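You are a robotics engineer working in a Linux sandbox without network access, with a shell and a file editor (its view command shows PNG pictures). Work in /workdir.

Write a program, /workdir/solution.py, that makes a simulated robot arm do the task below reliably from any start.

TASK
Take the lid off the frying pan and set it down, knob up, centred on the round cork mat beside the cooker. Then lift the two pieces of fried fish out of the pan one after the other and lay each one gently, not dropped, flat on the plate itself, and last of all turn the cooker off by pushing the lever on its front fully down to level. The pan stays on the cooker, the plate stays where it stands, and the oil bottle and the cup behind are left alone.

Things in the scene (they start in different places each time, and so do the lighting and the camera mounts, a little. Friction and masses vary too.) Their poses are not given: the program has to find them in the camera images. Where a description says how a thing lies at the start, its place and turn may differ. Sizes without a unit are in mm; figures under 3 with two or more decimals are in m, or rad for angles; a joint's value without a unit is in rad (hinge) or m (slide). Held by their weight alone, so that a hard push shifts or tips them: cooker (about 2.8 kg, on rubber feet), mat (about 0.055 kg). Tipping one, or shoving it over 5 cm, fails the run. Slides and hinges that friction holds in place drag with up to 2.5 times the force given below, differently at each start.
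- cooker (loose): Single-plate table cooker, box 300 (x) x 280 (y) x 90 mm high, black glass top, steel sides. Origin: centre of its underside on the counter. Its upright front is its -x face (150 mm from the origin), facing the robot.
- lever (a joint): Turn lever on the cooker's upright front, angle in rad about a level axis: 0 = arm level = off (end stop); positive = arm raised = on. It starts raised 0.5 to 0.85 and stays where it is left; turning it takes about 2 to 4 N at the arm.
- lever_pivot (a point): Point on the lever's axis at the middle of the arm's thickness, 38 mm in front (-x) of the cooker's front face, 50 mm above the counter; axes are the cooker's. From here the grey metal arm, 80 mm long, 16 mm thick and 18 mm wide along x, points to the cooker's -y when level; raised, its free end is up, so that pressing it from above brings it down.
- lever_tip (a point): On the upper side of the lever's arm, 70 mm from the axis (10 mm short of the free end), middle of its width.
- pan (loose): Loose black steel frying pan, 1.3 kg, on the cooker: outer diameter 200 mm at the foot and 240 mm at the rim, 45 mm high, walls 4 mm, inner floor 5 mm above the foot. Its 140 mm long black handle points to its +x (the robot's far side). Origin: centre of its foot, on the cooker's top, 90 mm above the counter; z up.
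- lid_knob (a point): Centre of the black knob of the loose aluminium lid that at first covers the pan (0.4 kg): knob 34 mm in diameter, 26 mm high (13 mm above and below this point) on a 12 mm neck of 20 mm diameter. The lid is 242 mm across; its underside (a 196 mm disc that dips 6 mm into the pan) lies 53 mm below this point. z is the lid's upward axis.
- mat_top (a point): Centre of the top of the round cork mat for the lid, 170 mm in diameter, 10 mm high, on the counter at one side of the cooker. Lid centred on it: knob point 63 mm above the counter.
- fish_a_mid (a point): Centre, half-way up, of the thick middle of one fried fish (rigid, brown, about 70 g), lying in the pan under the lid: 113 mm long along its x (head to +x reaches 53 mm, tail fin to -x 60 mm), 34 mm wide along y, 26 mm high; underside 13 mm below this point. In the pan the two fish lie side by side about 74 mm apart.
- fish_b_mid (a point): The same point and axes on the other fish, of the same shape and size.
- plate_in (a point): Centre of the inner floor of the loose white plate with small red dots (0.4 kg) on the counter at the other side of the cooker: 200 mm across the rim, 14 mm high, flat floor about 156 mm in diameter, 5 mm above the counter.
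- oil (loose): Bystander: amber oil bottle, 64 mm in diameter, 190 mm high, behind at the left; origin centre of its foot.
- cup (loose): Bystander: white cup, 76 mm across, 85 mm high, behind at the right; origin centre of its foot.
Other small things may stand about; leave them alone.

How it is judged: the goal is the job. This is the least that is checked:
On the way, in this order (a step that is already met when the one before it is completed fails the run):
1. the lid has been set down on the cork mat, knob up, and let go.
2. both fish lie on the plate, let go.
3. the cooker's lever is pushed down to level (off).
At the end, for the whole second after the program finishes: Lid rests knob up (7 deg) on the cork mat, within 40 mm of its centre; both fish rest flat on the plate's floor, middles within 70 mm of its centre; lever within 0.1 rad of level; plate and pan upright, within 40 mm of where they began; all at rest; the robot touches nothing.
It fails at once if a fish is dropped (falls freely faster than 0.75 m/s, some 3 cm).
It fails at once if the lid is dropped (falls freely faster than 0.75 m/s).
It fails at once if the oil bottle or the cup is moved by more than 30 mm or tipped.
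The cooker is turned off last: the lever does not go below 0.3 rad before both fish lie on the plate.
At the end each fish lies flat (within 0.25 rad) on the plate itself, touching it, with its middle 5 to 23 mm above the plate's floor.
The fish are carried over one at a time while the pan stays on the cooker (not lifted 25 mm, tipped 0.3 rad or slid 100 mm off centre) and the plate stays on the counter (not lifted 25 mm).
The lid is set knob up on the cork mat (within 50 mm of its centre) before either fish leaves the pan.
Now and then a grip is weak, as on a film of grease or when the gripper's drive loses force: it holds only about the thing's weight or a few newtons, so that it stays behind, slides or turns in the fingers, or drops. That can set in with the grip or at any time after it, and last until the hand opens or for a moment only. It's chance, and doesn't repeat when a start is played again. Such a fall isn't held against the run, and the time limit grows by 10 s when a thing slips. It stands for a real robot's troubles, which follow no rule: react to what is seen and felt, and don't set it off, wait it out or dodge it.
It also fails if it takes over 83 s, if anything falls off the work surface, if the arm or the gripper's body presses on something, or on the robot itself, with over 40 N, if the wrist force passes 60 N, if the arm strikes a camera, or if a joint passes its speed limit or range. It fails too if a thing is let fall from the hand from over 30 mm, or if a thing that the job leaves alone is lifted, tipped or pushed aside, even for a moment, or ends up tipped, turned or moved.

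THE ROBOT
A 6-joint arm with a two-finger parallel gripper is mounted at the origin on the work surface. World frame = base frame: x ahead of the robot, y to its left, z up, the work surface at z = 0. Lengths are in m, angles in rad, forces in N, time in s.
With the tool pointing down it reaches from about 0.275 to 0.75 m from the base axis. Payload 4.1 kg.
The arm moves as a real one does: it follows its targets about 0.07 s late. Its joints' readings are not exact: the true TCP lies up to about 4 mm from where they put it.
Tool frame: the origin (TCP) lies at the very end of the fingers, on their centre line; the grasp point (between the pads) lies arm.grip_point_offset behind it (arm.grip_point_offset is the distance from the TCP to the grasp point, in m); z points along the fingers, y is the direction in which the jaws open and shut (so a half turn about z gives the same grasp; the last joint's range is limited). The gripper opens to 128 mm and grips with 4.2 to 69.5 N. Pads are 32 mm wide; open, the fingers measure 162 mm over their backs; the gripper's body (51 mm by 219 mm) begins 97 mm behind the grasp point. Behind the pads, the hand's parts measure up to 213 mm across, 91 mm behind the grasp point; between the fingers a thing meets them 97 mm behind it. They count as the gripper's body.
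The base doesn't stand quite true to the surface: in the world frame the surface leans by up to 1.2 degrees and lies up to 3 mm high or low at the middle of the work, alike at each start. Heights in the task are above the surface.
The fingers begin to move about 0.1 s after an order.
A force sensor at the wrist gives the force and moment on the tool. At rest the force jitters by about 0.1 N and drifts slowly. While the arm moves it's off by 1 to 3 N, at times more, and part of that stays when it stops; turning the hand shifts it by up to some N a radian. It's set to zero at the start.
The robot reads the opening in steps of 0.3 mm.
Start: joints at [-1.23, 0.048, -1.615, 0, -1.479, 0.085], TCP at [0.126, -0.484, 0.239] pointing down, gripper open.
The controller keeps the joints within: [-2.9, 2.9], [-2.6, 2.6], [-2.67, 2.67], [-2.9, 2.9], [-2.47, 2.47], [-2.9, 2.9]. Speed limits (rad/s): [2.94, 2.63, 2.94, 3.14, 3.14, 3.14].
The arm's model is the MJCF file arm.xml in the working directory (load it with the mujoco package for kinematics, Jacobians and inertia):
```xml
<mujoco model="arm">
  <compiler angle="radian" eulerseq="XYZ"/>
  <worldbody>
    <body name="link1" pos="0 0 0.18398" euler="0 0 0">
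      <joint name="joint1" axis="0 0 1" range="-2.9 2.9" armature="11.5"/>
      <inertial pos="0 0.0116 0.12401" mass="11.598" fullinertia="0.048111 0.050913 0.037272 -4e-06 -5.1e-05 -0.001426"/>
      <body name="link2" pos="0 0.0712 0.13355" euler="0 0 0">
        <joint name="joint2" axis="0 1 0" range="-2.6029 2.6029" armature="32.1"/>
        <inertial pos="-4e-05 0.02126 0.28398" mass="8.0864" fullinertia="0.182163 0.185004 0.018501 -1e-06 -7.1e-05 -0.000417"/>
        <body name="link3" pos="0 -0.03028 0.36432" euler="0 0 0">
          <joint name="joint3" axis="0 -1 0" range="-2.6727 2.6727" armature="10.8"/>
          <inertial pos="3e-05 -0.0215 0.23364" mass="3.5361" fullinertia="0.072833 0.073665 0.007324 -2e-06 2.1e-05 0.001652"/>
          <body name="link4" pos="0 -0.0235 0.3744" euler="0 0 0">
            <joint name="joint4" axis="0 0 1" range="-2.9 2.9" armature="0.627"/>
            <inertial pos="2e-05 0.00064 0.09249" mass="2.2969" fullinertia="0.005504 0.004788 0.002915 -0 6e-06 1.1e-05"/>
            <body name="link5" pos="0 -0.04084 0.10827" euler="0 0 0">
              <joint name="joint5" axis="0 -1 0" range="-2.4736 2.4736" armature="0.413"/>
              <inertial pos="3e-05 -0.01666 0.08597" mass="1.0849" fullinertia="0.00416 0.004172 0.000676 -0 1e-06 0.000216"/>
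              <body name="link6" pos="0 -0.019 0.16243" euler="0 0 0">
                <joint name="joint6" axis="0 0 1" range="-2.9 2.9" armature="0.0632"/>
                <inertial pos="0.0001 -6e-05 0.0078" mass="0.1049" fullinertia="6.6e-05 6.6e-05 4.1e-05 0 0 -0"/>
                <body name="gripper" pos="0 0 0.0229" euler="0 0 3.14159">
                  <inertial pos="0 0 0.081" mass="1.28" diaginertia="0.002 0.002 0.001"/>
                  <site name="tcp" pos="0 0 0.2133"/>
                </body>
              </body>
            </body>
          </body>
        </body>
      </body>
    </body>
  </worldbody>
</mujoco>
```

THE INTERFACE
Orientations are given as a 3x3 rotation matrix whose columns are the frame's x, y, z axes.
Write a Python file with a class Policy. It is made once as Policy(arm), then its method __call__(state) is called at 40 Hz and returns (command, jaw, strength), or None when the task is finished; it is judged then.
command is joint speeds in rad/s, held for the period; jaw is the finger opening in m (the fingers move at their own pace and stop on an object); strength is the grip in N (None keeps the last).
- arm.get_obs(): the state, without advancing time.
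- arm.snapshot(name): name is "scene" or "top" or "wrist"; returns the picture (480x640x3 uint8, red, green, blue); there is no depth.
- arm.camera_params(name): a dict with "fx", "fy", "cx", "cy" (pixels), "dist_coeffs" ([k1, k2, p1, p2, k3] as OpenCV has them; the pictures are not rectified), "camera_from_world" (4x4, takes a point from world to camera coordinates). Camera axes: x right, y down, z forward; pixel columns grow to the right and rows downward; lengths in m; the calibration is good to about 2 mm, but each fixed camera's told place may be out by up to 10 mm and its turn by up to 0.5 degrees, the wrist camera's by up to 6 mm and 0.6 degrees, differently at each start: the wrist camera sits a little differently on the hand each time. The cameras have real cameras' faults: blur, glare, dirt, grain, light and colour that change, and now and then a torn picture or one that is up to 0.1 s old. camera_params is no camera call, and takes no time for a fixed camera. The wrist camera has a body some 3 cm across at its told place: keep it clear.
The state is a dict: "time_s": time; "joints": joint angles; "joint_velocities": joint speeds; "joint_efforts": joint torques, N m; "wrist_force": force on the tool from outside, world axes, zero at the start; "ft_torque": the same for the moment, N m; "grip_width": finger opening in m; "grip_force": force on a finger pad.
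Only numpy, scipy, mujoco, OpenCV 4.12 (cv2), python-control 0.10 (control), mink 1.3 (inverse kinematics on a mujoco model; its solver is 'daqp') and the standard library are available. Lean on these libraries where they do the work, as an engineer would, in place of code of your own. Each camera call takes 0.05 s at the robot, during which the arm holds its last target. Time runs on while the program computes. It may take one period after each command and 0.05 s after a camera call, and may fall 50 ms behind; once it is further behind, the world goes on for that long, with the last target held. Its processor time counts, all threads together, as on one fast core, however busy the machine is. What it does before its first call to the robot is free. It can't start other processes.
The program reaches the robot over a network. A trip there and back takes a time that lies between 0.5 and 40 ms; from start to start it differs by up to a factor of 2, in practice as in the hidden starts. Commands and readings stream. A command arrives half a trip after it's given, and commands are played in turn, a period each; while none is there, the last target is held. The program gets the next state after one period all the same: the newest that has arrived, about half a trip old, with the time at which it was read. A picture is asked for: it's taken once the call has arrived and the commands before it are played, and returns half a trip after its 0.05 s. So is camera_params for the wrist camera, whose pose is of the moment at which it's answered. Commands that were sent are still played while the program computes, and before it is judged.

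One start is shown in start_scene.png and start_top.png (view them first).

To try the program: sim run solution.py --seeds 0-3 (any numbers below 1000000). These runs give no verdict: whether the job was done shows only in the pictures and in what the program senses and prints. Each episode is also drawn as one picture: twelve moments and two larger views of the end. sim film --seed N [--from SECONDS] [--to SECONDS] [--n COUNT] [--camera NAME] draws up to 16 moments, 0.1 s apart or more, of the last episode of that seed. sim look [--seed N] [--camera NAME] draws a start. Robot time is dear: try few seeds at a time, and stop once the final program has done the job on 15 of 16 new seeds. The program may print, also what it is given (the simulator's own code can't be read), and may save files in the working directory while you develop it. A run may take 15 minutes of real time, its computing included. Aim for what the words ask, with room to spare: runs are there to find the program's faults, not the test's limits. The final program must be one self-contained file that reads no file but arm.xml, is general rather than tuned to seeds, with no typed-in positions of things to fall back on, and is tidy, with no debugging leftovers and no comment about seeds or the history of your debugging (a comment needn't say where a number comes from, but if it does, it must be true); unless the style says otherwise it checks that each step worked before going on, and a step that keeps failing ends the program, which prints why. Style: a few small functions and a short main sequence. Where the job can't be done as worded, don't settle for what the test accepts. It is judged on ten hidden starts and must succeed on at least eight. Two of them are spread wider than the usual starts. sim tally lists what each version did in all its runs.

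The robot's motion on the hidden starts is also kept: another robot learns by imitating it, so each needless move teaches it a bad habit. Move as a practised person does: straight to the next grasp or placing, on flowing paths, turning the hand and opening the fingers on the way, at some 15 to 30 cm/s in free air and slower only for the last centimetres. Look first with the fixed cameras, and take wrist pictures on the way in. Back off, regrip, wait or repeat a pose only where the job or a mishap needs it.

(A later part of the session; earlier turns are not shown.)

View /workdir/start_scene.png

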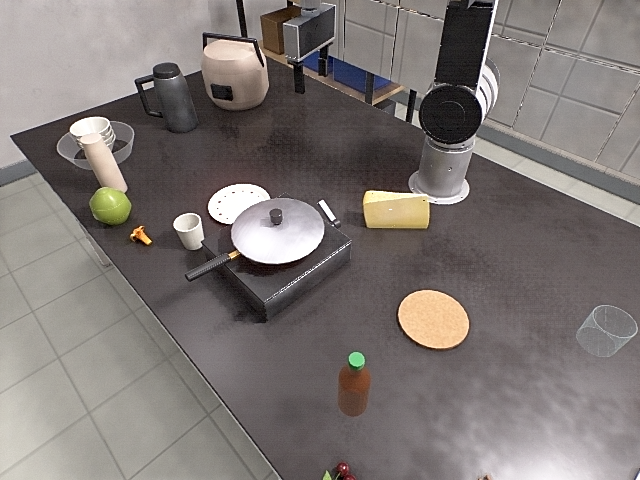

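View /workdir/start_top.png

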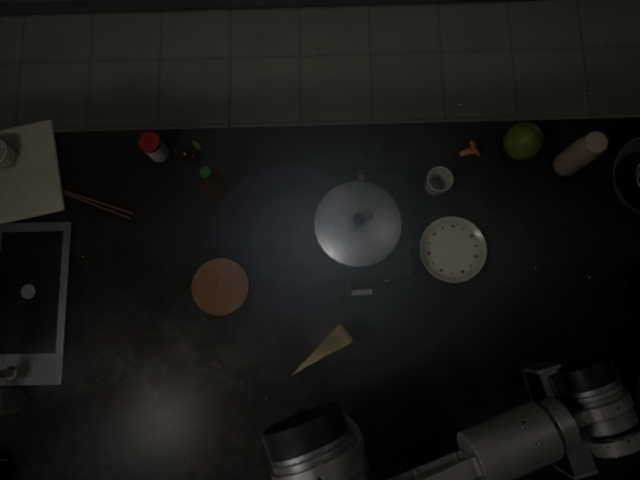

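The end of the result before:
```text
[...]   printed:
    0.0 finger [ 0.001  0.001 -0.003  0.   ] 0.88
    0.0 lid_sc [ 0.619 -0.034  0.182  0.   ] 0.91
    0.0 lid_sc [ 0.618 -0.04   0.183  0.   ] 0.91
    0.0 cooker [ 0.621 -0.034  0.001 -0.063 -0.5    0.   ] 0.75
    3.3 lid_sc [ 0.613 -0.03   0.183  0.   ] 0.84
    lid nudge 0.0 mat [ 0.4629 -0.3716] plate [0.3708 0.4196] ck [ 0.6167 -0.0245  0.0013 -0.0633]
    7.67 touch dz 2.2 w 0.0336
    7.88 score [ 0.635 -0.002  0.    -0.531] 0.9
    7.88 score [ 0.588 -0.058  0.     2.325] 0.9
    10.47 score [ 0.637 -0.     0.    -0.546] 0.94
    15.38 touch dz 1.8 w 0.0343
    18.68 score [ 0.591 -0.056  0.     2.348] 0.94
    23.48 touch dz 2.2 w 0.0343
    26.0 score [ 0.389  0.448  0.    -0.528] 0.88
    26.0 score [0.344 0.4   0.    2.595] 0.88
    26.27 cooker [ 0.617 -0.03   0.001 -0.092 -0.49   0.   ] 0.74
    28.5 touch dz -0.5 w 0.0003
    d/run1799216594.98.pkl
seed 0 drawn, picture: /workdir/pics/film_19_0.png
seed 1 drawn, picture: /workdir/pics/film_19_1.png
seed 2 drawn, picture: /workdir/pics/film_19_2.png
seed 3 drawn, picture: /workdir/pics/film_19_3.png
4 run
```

View /workdir/pics/film_19_1.png

View /workdir/pics/film_19_0.png

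```bash
cd /workdir; sim film --seed 1 --from 7 --to 21 --n 16 --camera scene; python - <<'E'
import pickle,numpy as np
np.set_printoptions(precision=4,suppress=True,linewidth=200)
L,P,K=pickle.load(open('d/run1799216614.77.pkl','rb'))
for a,b,k in((7.4,8.2,1),(13.4,14,1),(38,40.4,2)):
  for r in L[(L[:,0]>a)&(L[:,0]<b)][::k]: print(r[[0,1,2,3,7]],r[8:11].round(1),r[11:].round(3))
  print()
E
```

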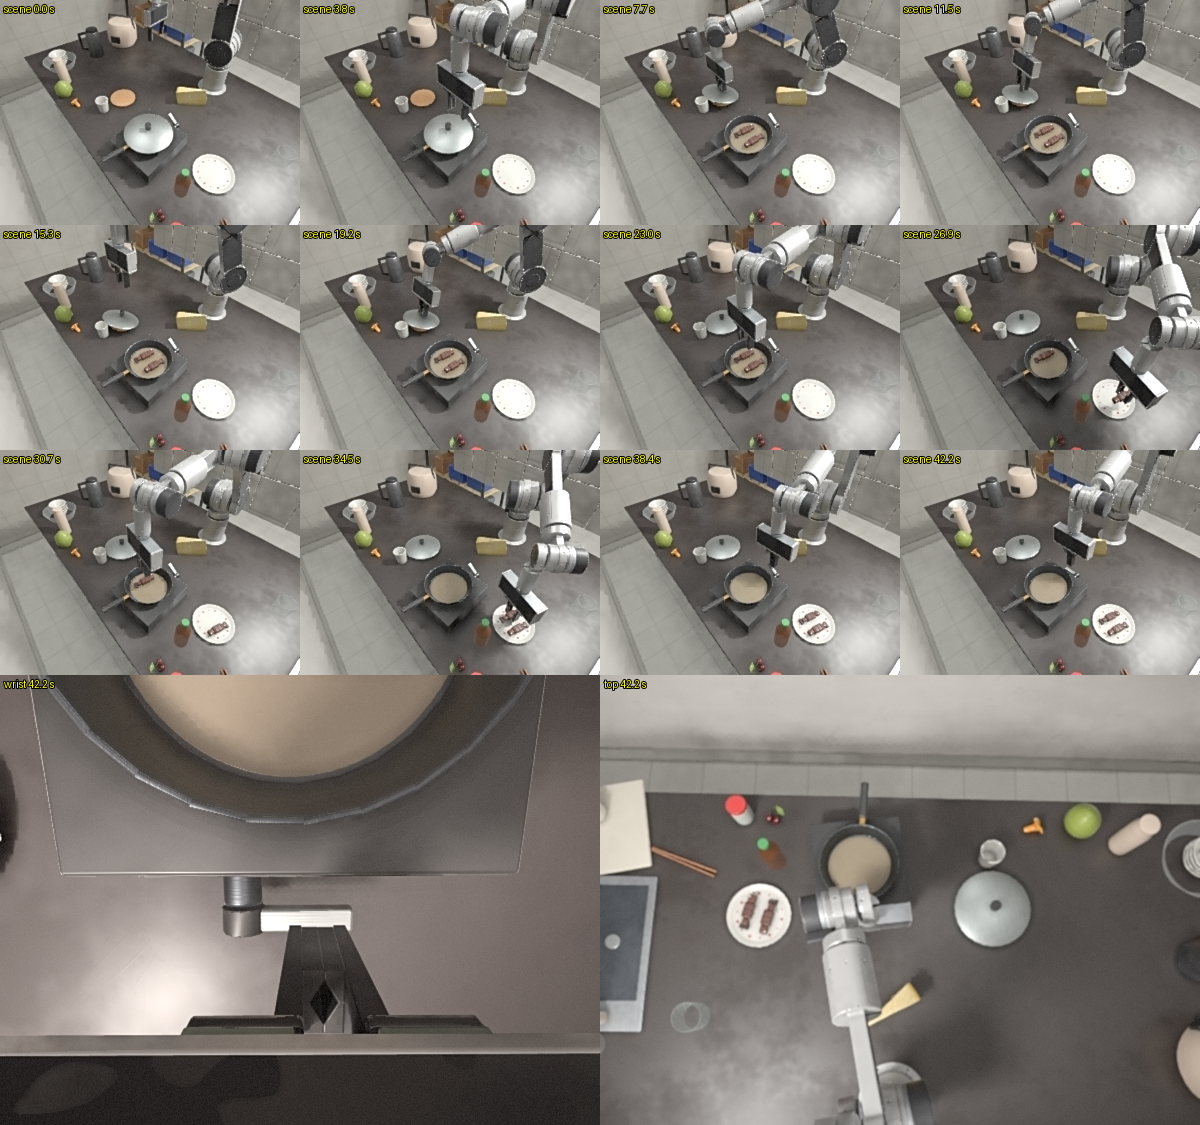

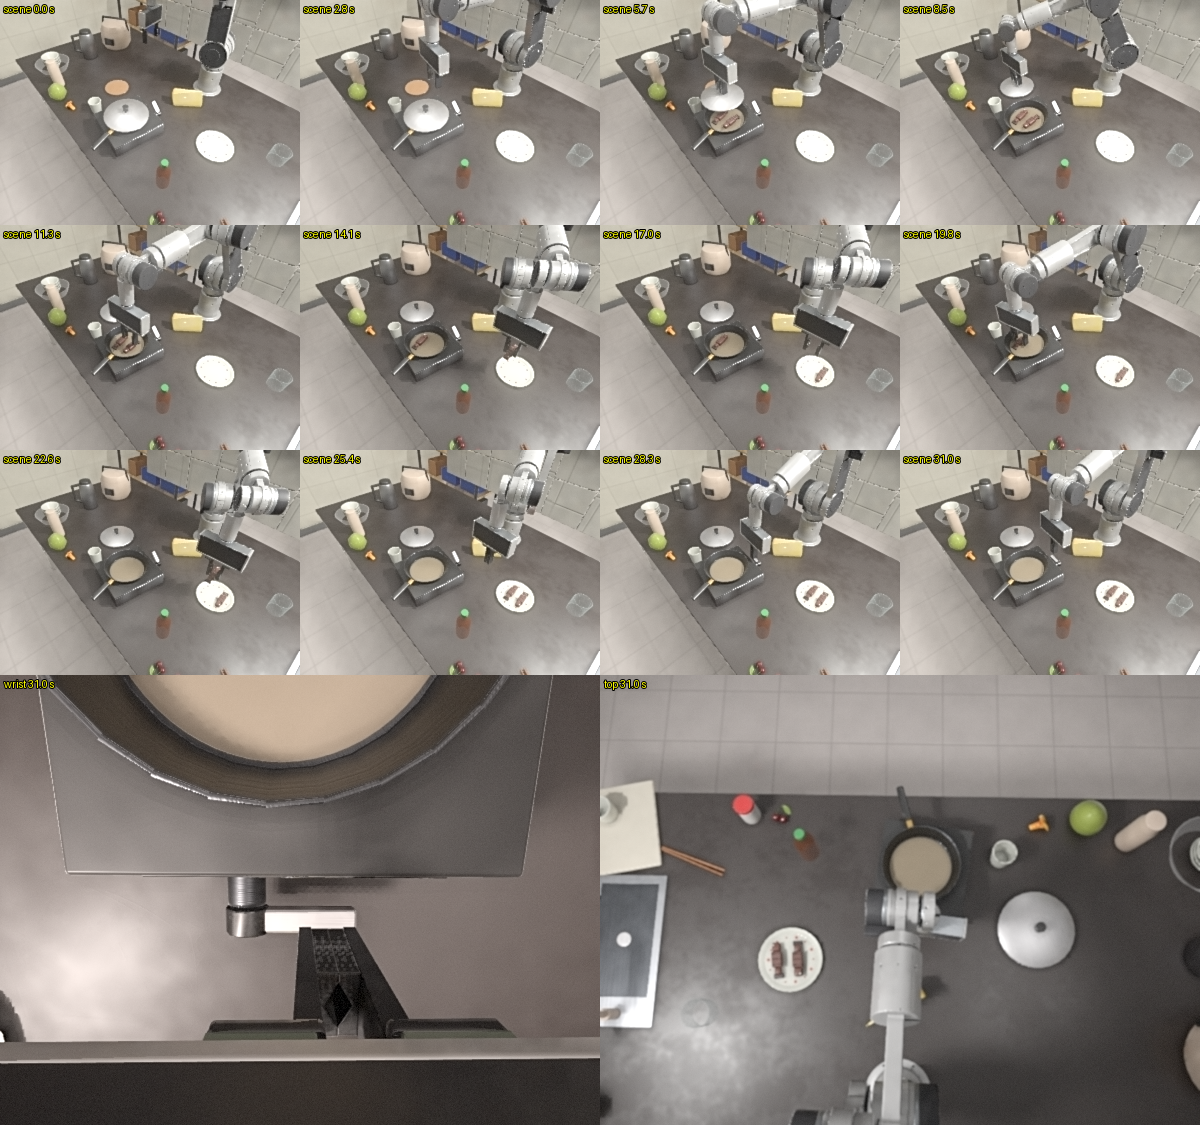

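```text
picture: /workdir/pics/part_0_1.png
[ 7.4167  0.5704 -0.3064  0.1194  0.1551] [ 1.4  4.7 -4.5] [ 0.034 21.985 -0.646]
[ 7.4417  0.5704 -0.3065  0.1133  0.1482] [ 1.4  5.5 -3.8] [ 0.034 21.986  0.018]
[ 7.4667  0.5704 -0.3065  0.1076  0.1413] [ 2.1  4.7 -3.8] [ 0.034 21.986  0.022]
[ 7.4917  0.5704 -0.3065  0.1023  0.1343] [ 1.7  5.  -4.4] [ 0.034 21.985 -0.562]
[ 7.5167  0.5704 -0.3065  0.0974  0.1275] [ 1.3  5.6 -5. ] [ 0.034 21.984 -1.23 ]
[ 7.5417  0.5704 -0.3065  0.093   0.1209] [-8.4  4.9  0.2] [ 0.034 21.962  3.988]
[ 7.5667  0.5704 -0.3065  0.089   0.1145] [ 0.5  6.  -4.2] [ 0.034 21.992 -0.378]
[ 7.5917  0.5704 -0.3065  0.0854  0.1086] [ 0.8  6.  -4.5] [ 0.034 21.998 -0.763]
[ 7.6167  0.5704 -0.3065  0.0823  0.103 ] [ 0.6  6.  -4.4] [ 0.034 22.    -0.644]
[ 7.6417  0.5704 -0.3065  0.0795  0.0978] [ 0.1  6.  -3.9] [ 0.034 22.    -0.097]
[ 7.6667  0.5704 -0.3065  0.0772  0.0932] [ 0.5  5.2 -4. ] [ 0.034 22.    -0.076]
[ 7.6917  0.5704 -0.3065  0.0751  0.089 ] [ 0.1  5.6 -3.9] [ 0.034 22.    -0.032]
[ 7.7167  0.5704 -0.3065  0.0733  0.0854] [ 0.5  6.3 -3.5] [ 0.034 22.001  0.37 ]
[ 7.7417  0.5704 -0.3065  0.0824  0.0824] [-2.9  8.1 34.6] [ 0.034 22.001 38.491]
[ 7.7667  0.5704 -0.3065  0.0824  0.0807] [-1.6  7.7 46.2] [ 0.034 22.014 50.058]
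[ 7.7917  0.5704 -0.3065  0.0824  0.0791] [-5.1  9.  39.3] [ 0.034 21.867 43.117]
[ 7.8167  0.5704 -0.3065  0.0824  0.0789] [-3.4  6.5 32.7] [ 0.034 21.872 36.597]
[ 7.8417  0.5704 -0.3065  0.0824  0.0793] [ 1.5  5.3 -4.6] [ 0.034 21.985 -0.639]
[ 7.8667  0.5704 -0.3065  0.0824  0.0804] [ 0.6  7.  -6.2] [ 0.034 21.995 -2.274]
[ 7.8917  0.5704 -0.3065  0.0824  0.0817] [ 1.8  6.3 -3.9] [ 0.034 21.992  0.024]
[ 7.9167  0.5704 -0.3065  0.0824  0.0829] [ 0.9  6.1 -0.3] [0.035 0.    3.649]
[ 7.9417  0.5704 -0.3065  0.0824  0.0841] [2.5 5.9 1.6] [0.038 0.    5.454]
[ 7.9667  0.5704 -0.3065  0.0824  0.0849] [2.1 6.3 0.2] [0.042 0.    4.105]
[ 7.9917  0.5704 -0.3065  0.0824  0.0855] [2.2 6.2 1.4] [0.047 0.    5.13 ]
[ 8.0167  0.5704 -0.3065  0.0825  0.0859] [1.8 6.4 0.6] [0.052 0.    2.52 ]
[ 8.0417  0.5704 -0.3065  0.0827  0.086 ] [1.7 6.2 0.4] [0.055 0.    2.282]
[ 8.0667  0.5704 -0.3065  0.0832  0.086 ] [1.6 6.7 0. ] [0.057 0.    0.148]
[ 8.0917  0.5704 -0.3065  0.084   0.0859] [1.7 6.4 0.3] [0.058 0.    0.203]
[ 8.1167  0.5704 -0.3065  0.0853  0.0858] [1.8 6.4 0.3] [0.059 0.    0.033]
[ 8.1417  0.5704 -0.3065  0.0872  0.0857] [2.  6.4 0.1] [ 0.06  0.   -0.1 ]
[ 8.1667  0.5704 -0.3065  0.0897  0.0856] [ 2.2  6.2 -0.1] [ 0.06   0.    -0.292]
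[ 8.1917  0.5704 -0.3065  0.0929  0.0855] [ 1.9  6.7 -0.6] [ 0.06   0.    -0.842]

[13.425   0.5706 -0.3066  0.0892  0.0914] [-1.4  6.2 -1.5] [ 0.034 22.     0.229]
[13.45    0.5705 -0.3066  0.0883  0.0933] [-1.5  5.7 -0.1] [ 0.034 22.001  1.668]
[13.475   0.5705 -0.3066  0.087   0.0947] [-0.9  6.   0.3] [ 0.034 22.     2.105]
[13.5     0.5704 -0.3065  0.0853  0.0955] [0.  6.5 0.6] [ 0.034 22.     2.398]
[13.525   0.5704 -0.3065  0.0834  0.0955] [ 1.3  6.1 -0. ] [ 0.034 22.001  1.731]
[13.55    0.5704 -0.3065  0.0813  0.0946] [1.9 6.4 1.1] [ 0.034 22.001  2.894]
[13.575   0.5704 -0.3065  0.0791  0.0928] [2.3 5.7 0.5] [ 0.034 22.001  2.306]
[13.6     0.5704 -0.3065  0.077   0.0903] [ 2.7  5.4 -0.5] [ 0.034 22.001  1.289]
[13.625   0.5704 -0.3065  0.0751  0.0872] [ 3.2  5.7 -1. ] [ 0.034 22.001  0.77 ]
[13.65    0.5704 -0.3065  0.0733  0.0837] [ 4.1  5.7 -2.1] [ 0.034 22.001 -0.182]
[13.675   0.5704 -0.3065  0.0804  0.0804] [-3.6  3.8 40.1] [ 0.034 21.942 41.844]
[13.7     0.5704 -0.3065  0.0804  0.0778] [ 5.4  5.9 43. ] [ 0.034 21.846 44.279]
[13.725   0.5704 -0.3065  0.0804  0.0756] [ 4.8  5.3 38.8] [ 0.034 21.862 39.508]
[13.75    0.5704 -0.3065  0.0804  0.0747] [11.7  3.6 40.6] [ 0.034 21.889 40.863]
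[13.775   0.5704 -0.3065  0.0804  0.0747] [6.7 3.5 9.1] [ 0.034 21.968  9.165]
[13.8     0.5704 -0.3065  0.0804  0.0753] [ 0.4  6.6 -8.7] [ 0.034 22.01  -8.604]
[13.825   0.5704 -0.3065  0.0804  0.0766] [ 1.3  6.8 -3.7] [ 0.034 22.006 -3.62 ]
[13.85    0.5704 -0.3065  0.0804  0.0777] [ 0.4  7.3 -1.8] [ 0.035  0.    -1.68 ]
[13.875   0.5704 -0.3065  0.0804  0.079 ] [2.  6.3 0.7] [0.038 0.    0.557]
[13.9     0.5704 -0.3065  0.0804  0.0802] [ 1.3  6.6 -0.2] [ 0.042  0.    -0.346]
[13.925   0.5704 -0.3065  0.0804  0.0813] [1.8 6.4 0.6] [0.047 0.    0.191]
[13.95    0.5704 -0.3065  0.0805  0.0821] [1.4 6.5 0.4] [ 0.052  0.    -0.068]
[13.975   0.5704 -0.3065  0.0807  0.0827] [1.9 6.4 0.8] [0.055 0.    0.204]

[38.0167  0.4853  0.0974  0.1387  0.1495] [1.  6.9 1. ] [0.    0.    0.767]
[38.0667  0.4874  0.0976  0.1335  0.147 ] [0.6 7.2 0.7] [0.    0.    0.484]
[38.1167  0.4893  0.0975  0.1284  0.1429] [0.4 7.2 1.5] [0.   0.   1.07]
[38.1667  0.4908  0.097   0.1237  0.1375] [1.7 7.  0.7] [0.    0.    0.227]
[38.2167  0.4918  0.096   0.1196  0.1312] [ 2.2  7.  -0.1] [ 0.     0.    -0.609]
[38.2667  0.4924  0.0947  0.116   0.1248] [ 2.5  7.3 -0.1] [ 0.     0.    -0.662]
[38.3167  0.4927  0.0931  0.1127  0.1191] [ 1.2  6.9 -0. ] [ 0.     0.    -0.527]
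[38.3667  0.4929  0.0914  0.1096  0.1145] [1.8 6.7 0.3] [ 0.     0.    -0.253]
[38.4167  0.4931  0.0898  0.1065  0.1112] [ 1.5  7.5 -0.1] [ 0.     0.    -0.563]
[38.4667  0.4933  0.0882  0.1034  0.1087] [1.3 7.3 0.2] [0.    0.    0.071]
[38.5167  0.4934  0.0868  0.1005  0.1069] [1.8 7.  0.2] [0.   0.   0.11]
[38.5667  0.4936  0.0854  0.0976  0.1051] [-0.7  6.8  3.7] [0.    1.479 3.601]
[38.6167  0.4938  0.0842  0.0947  0.1031] [-0.3  6.7  4.1] [0.    1.512 4.061]
[38.6667  0.4939  0.083   0.0919  0.1007] [-0.2  6.6  4.7] [0.    1.562 4.637]
[38.7167  0.494   0.0818  0.0891  0.0979] [0.6 6.1 5.2] [0.    1.618 5.055]
[38.7667  0.4942  0.0806  0.0863  0.0948] [1.3 5.8 5.4] [0.    1.66  3.786]
[38.8167  0.4943  0.0794  0.0835  0.0916] [2.1 5.3 5.3] [0.    1.69  1.475]
[38.8667  0.4945  0.0782  0.0808  0.0884] [2.2 5.5 4.2] [0.    1.704 0.029]
[38.9167  0.4946  0.0772  0.0781  0.0853] [2.1 5.2 4.4] [0.    1.707 0.16 ]
[38.9667  0.4947  0.0763  0.0755  0.0823] [2.4 5.  4.6] [0.    1.705 0.197]
[39.0167  0.4948  0.0756  0.0731  0.0795] [2.3 5.2 4.6] [0.    1.697 0.027]
[39.0667  0.4948  0.0751  0.0709  0.0769] [2.7 4.9 4.1] [ 0.     1.687 -0.447]
[39.1167  0.4949  0.0747  0.069   0.0744] [2.7 4.8 4.2] [ 0.     1.667 -0.356]
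[39.1667  0.4949  0.0745  0.0672  0.0722] [2.7 4.6 3.9] [ 0.     1.658 -0.553]
[39.2167  0.4949  0.0744  0.0658  0.0701] [2.5 4.6 4.1] [ 0.     1.645 -0.342]
[39.2667  0.4949  0.0743  0.0647  0.0682] [2.3 4.6 3.9] [ 0.     1.62  -0.366]
[39.3167  0.4949  0.0742  0.0638  0.0667] [2.2 4.8 3.4] [ 0.     1.608 -0.717]
[39.3667  0.4949  0.0742  0.0631  0.0654] [2.2 4.5 3.6] [ 0.     1.594 -0.501]
[39.4167  0.4949  0.0742  0.0625  0.0644] [1.8 4.3 3.4] [ 0.     1.582 -0.59 ]
[39.4667  0.4949  0.0742  0.062   0.0638] [1.5 4.5 3.5] [ 0.     1.573 -0.407]
[39.5167  0.4949  0.0742  0.0614  0.0633] [1.2 3.9 3.7] [ 0.     1.583 -0.069]
[39.5667  0.4949  0.0742  0.0609  0.0629] [0.8 3.9 3.7] [ 0.     1.577 -0.011]
[39.6167  0.4949  0.0742  0.0603  0.0625] [0.8 4.  3.7] [0.    1.57  0.005]
[39.6667  0.4949  0.0742  0.0598  0.062 ] [0.5 4.4 3.6] [ 0.     1.583 -0.041]
[39.7167  0.4949  0.0742  0.0592  0.0614] [0.4 4.2 3.7] [0.    1.662 0.07 ]
[39.7667  0.4949  0.0742  0.0587  0.0608] [0.6 4.  3.7] [0.    1.647 0.066]
[39.8167  0.4949  0.0742  0.0582  0.0602] [0.3 3.8 3.7] [0.    1.681 0.08 ]
[39.8667  0.4949  0.0742  0.0576  0.0596] [-0.3  3.   8.2] [0.    3.992 4.551]
[39.9167  0.4949  0.0742  0.0595  0.0593] [-1.8  3.  17.7] [ 0.     8.667 13.967]
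[39.9667  0.4949  0.0742  0.0595  0.0592] [-2.1  3.1 19.8] [ 0.     9.889 16.086]
[40.0167  0.4949  0.0742  0.0599  0.0594] [-0.9  3.4  9.8] [0.    4.901 6.123]
[40.0667  0.4949  0.0742  0.0609  0.0596] [-0.2  3.9  5.7] [0.    2.726 1.925]
[40.1167  0.4949  0.0742  0.0631  0.0597] [0.8 4.7 3.2] [ 0.     1.454 -0.857]
[40.1667  0.4949  0.0742  0.0667  0.06  ] [ 1.5  7.1 -0. ] [ 0.     0.    -4.101]
[40.2167  0.4949  0.0742  0.0716  0.0609] [ 1.4  7.5 -0.6] [ 0.     0.    -4.679]
[40.2667  0.4949  0.0742  0.0777  0.0633] [ 1.7  7.1 -0.9] [ 0.     0.    -4.987]
[40.3167  0.4949  0.0742  0.0845  0.0675] [ 1.5  6.9 -0.7] [ 0.     0.    -4.652]
[40.3667  0.4949  0.0742  0.0912  0.0736] [ 1.3  6.4 -0.7] [ 0.     0.    -2.966]
```

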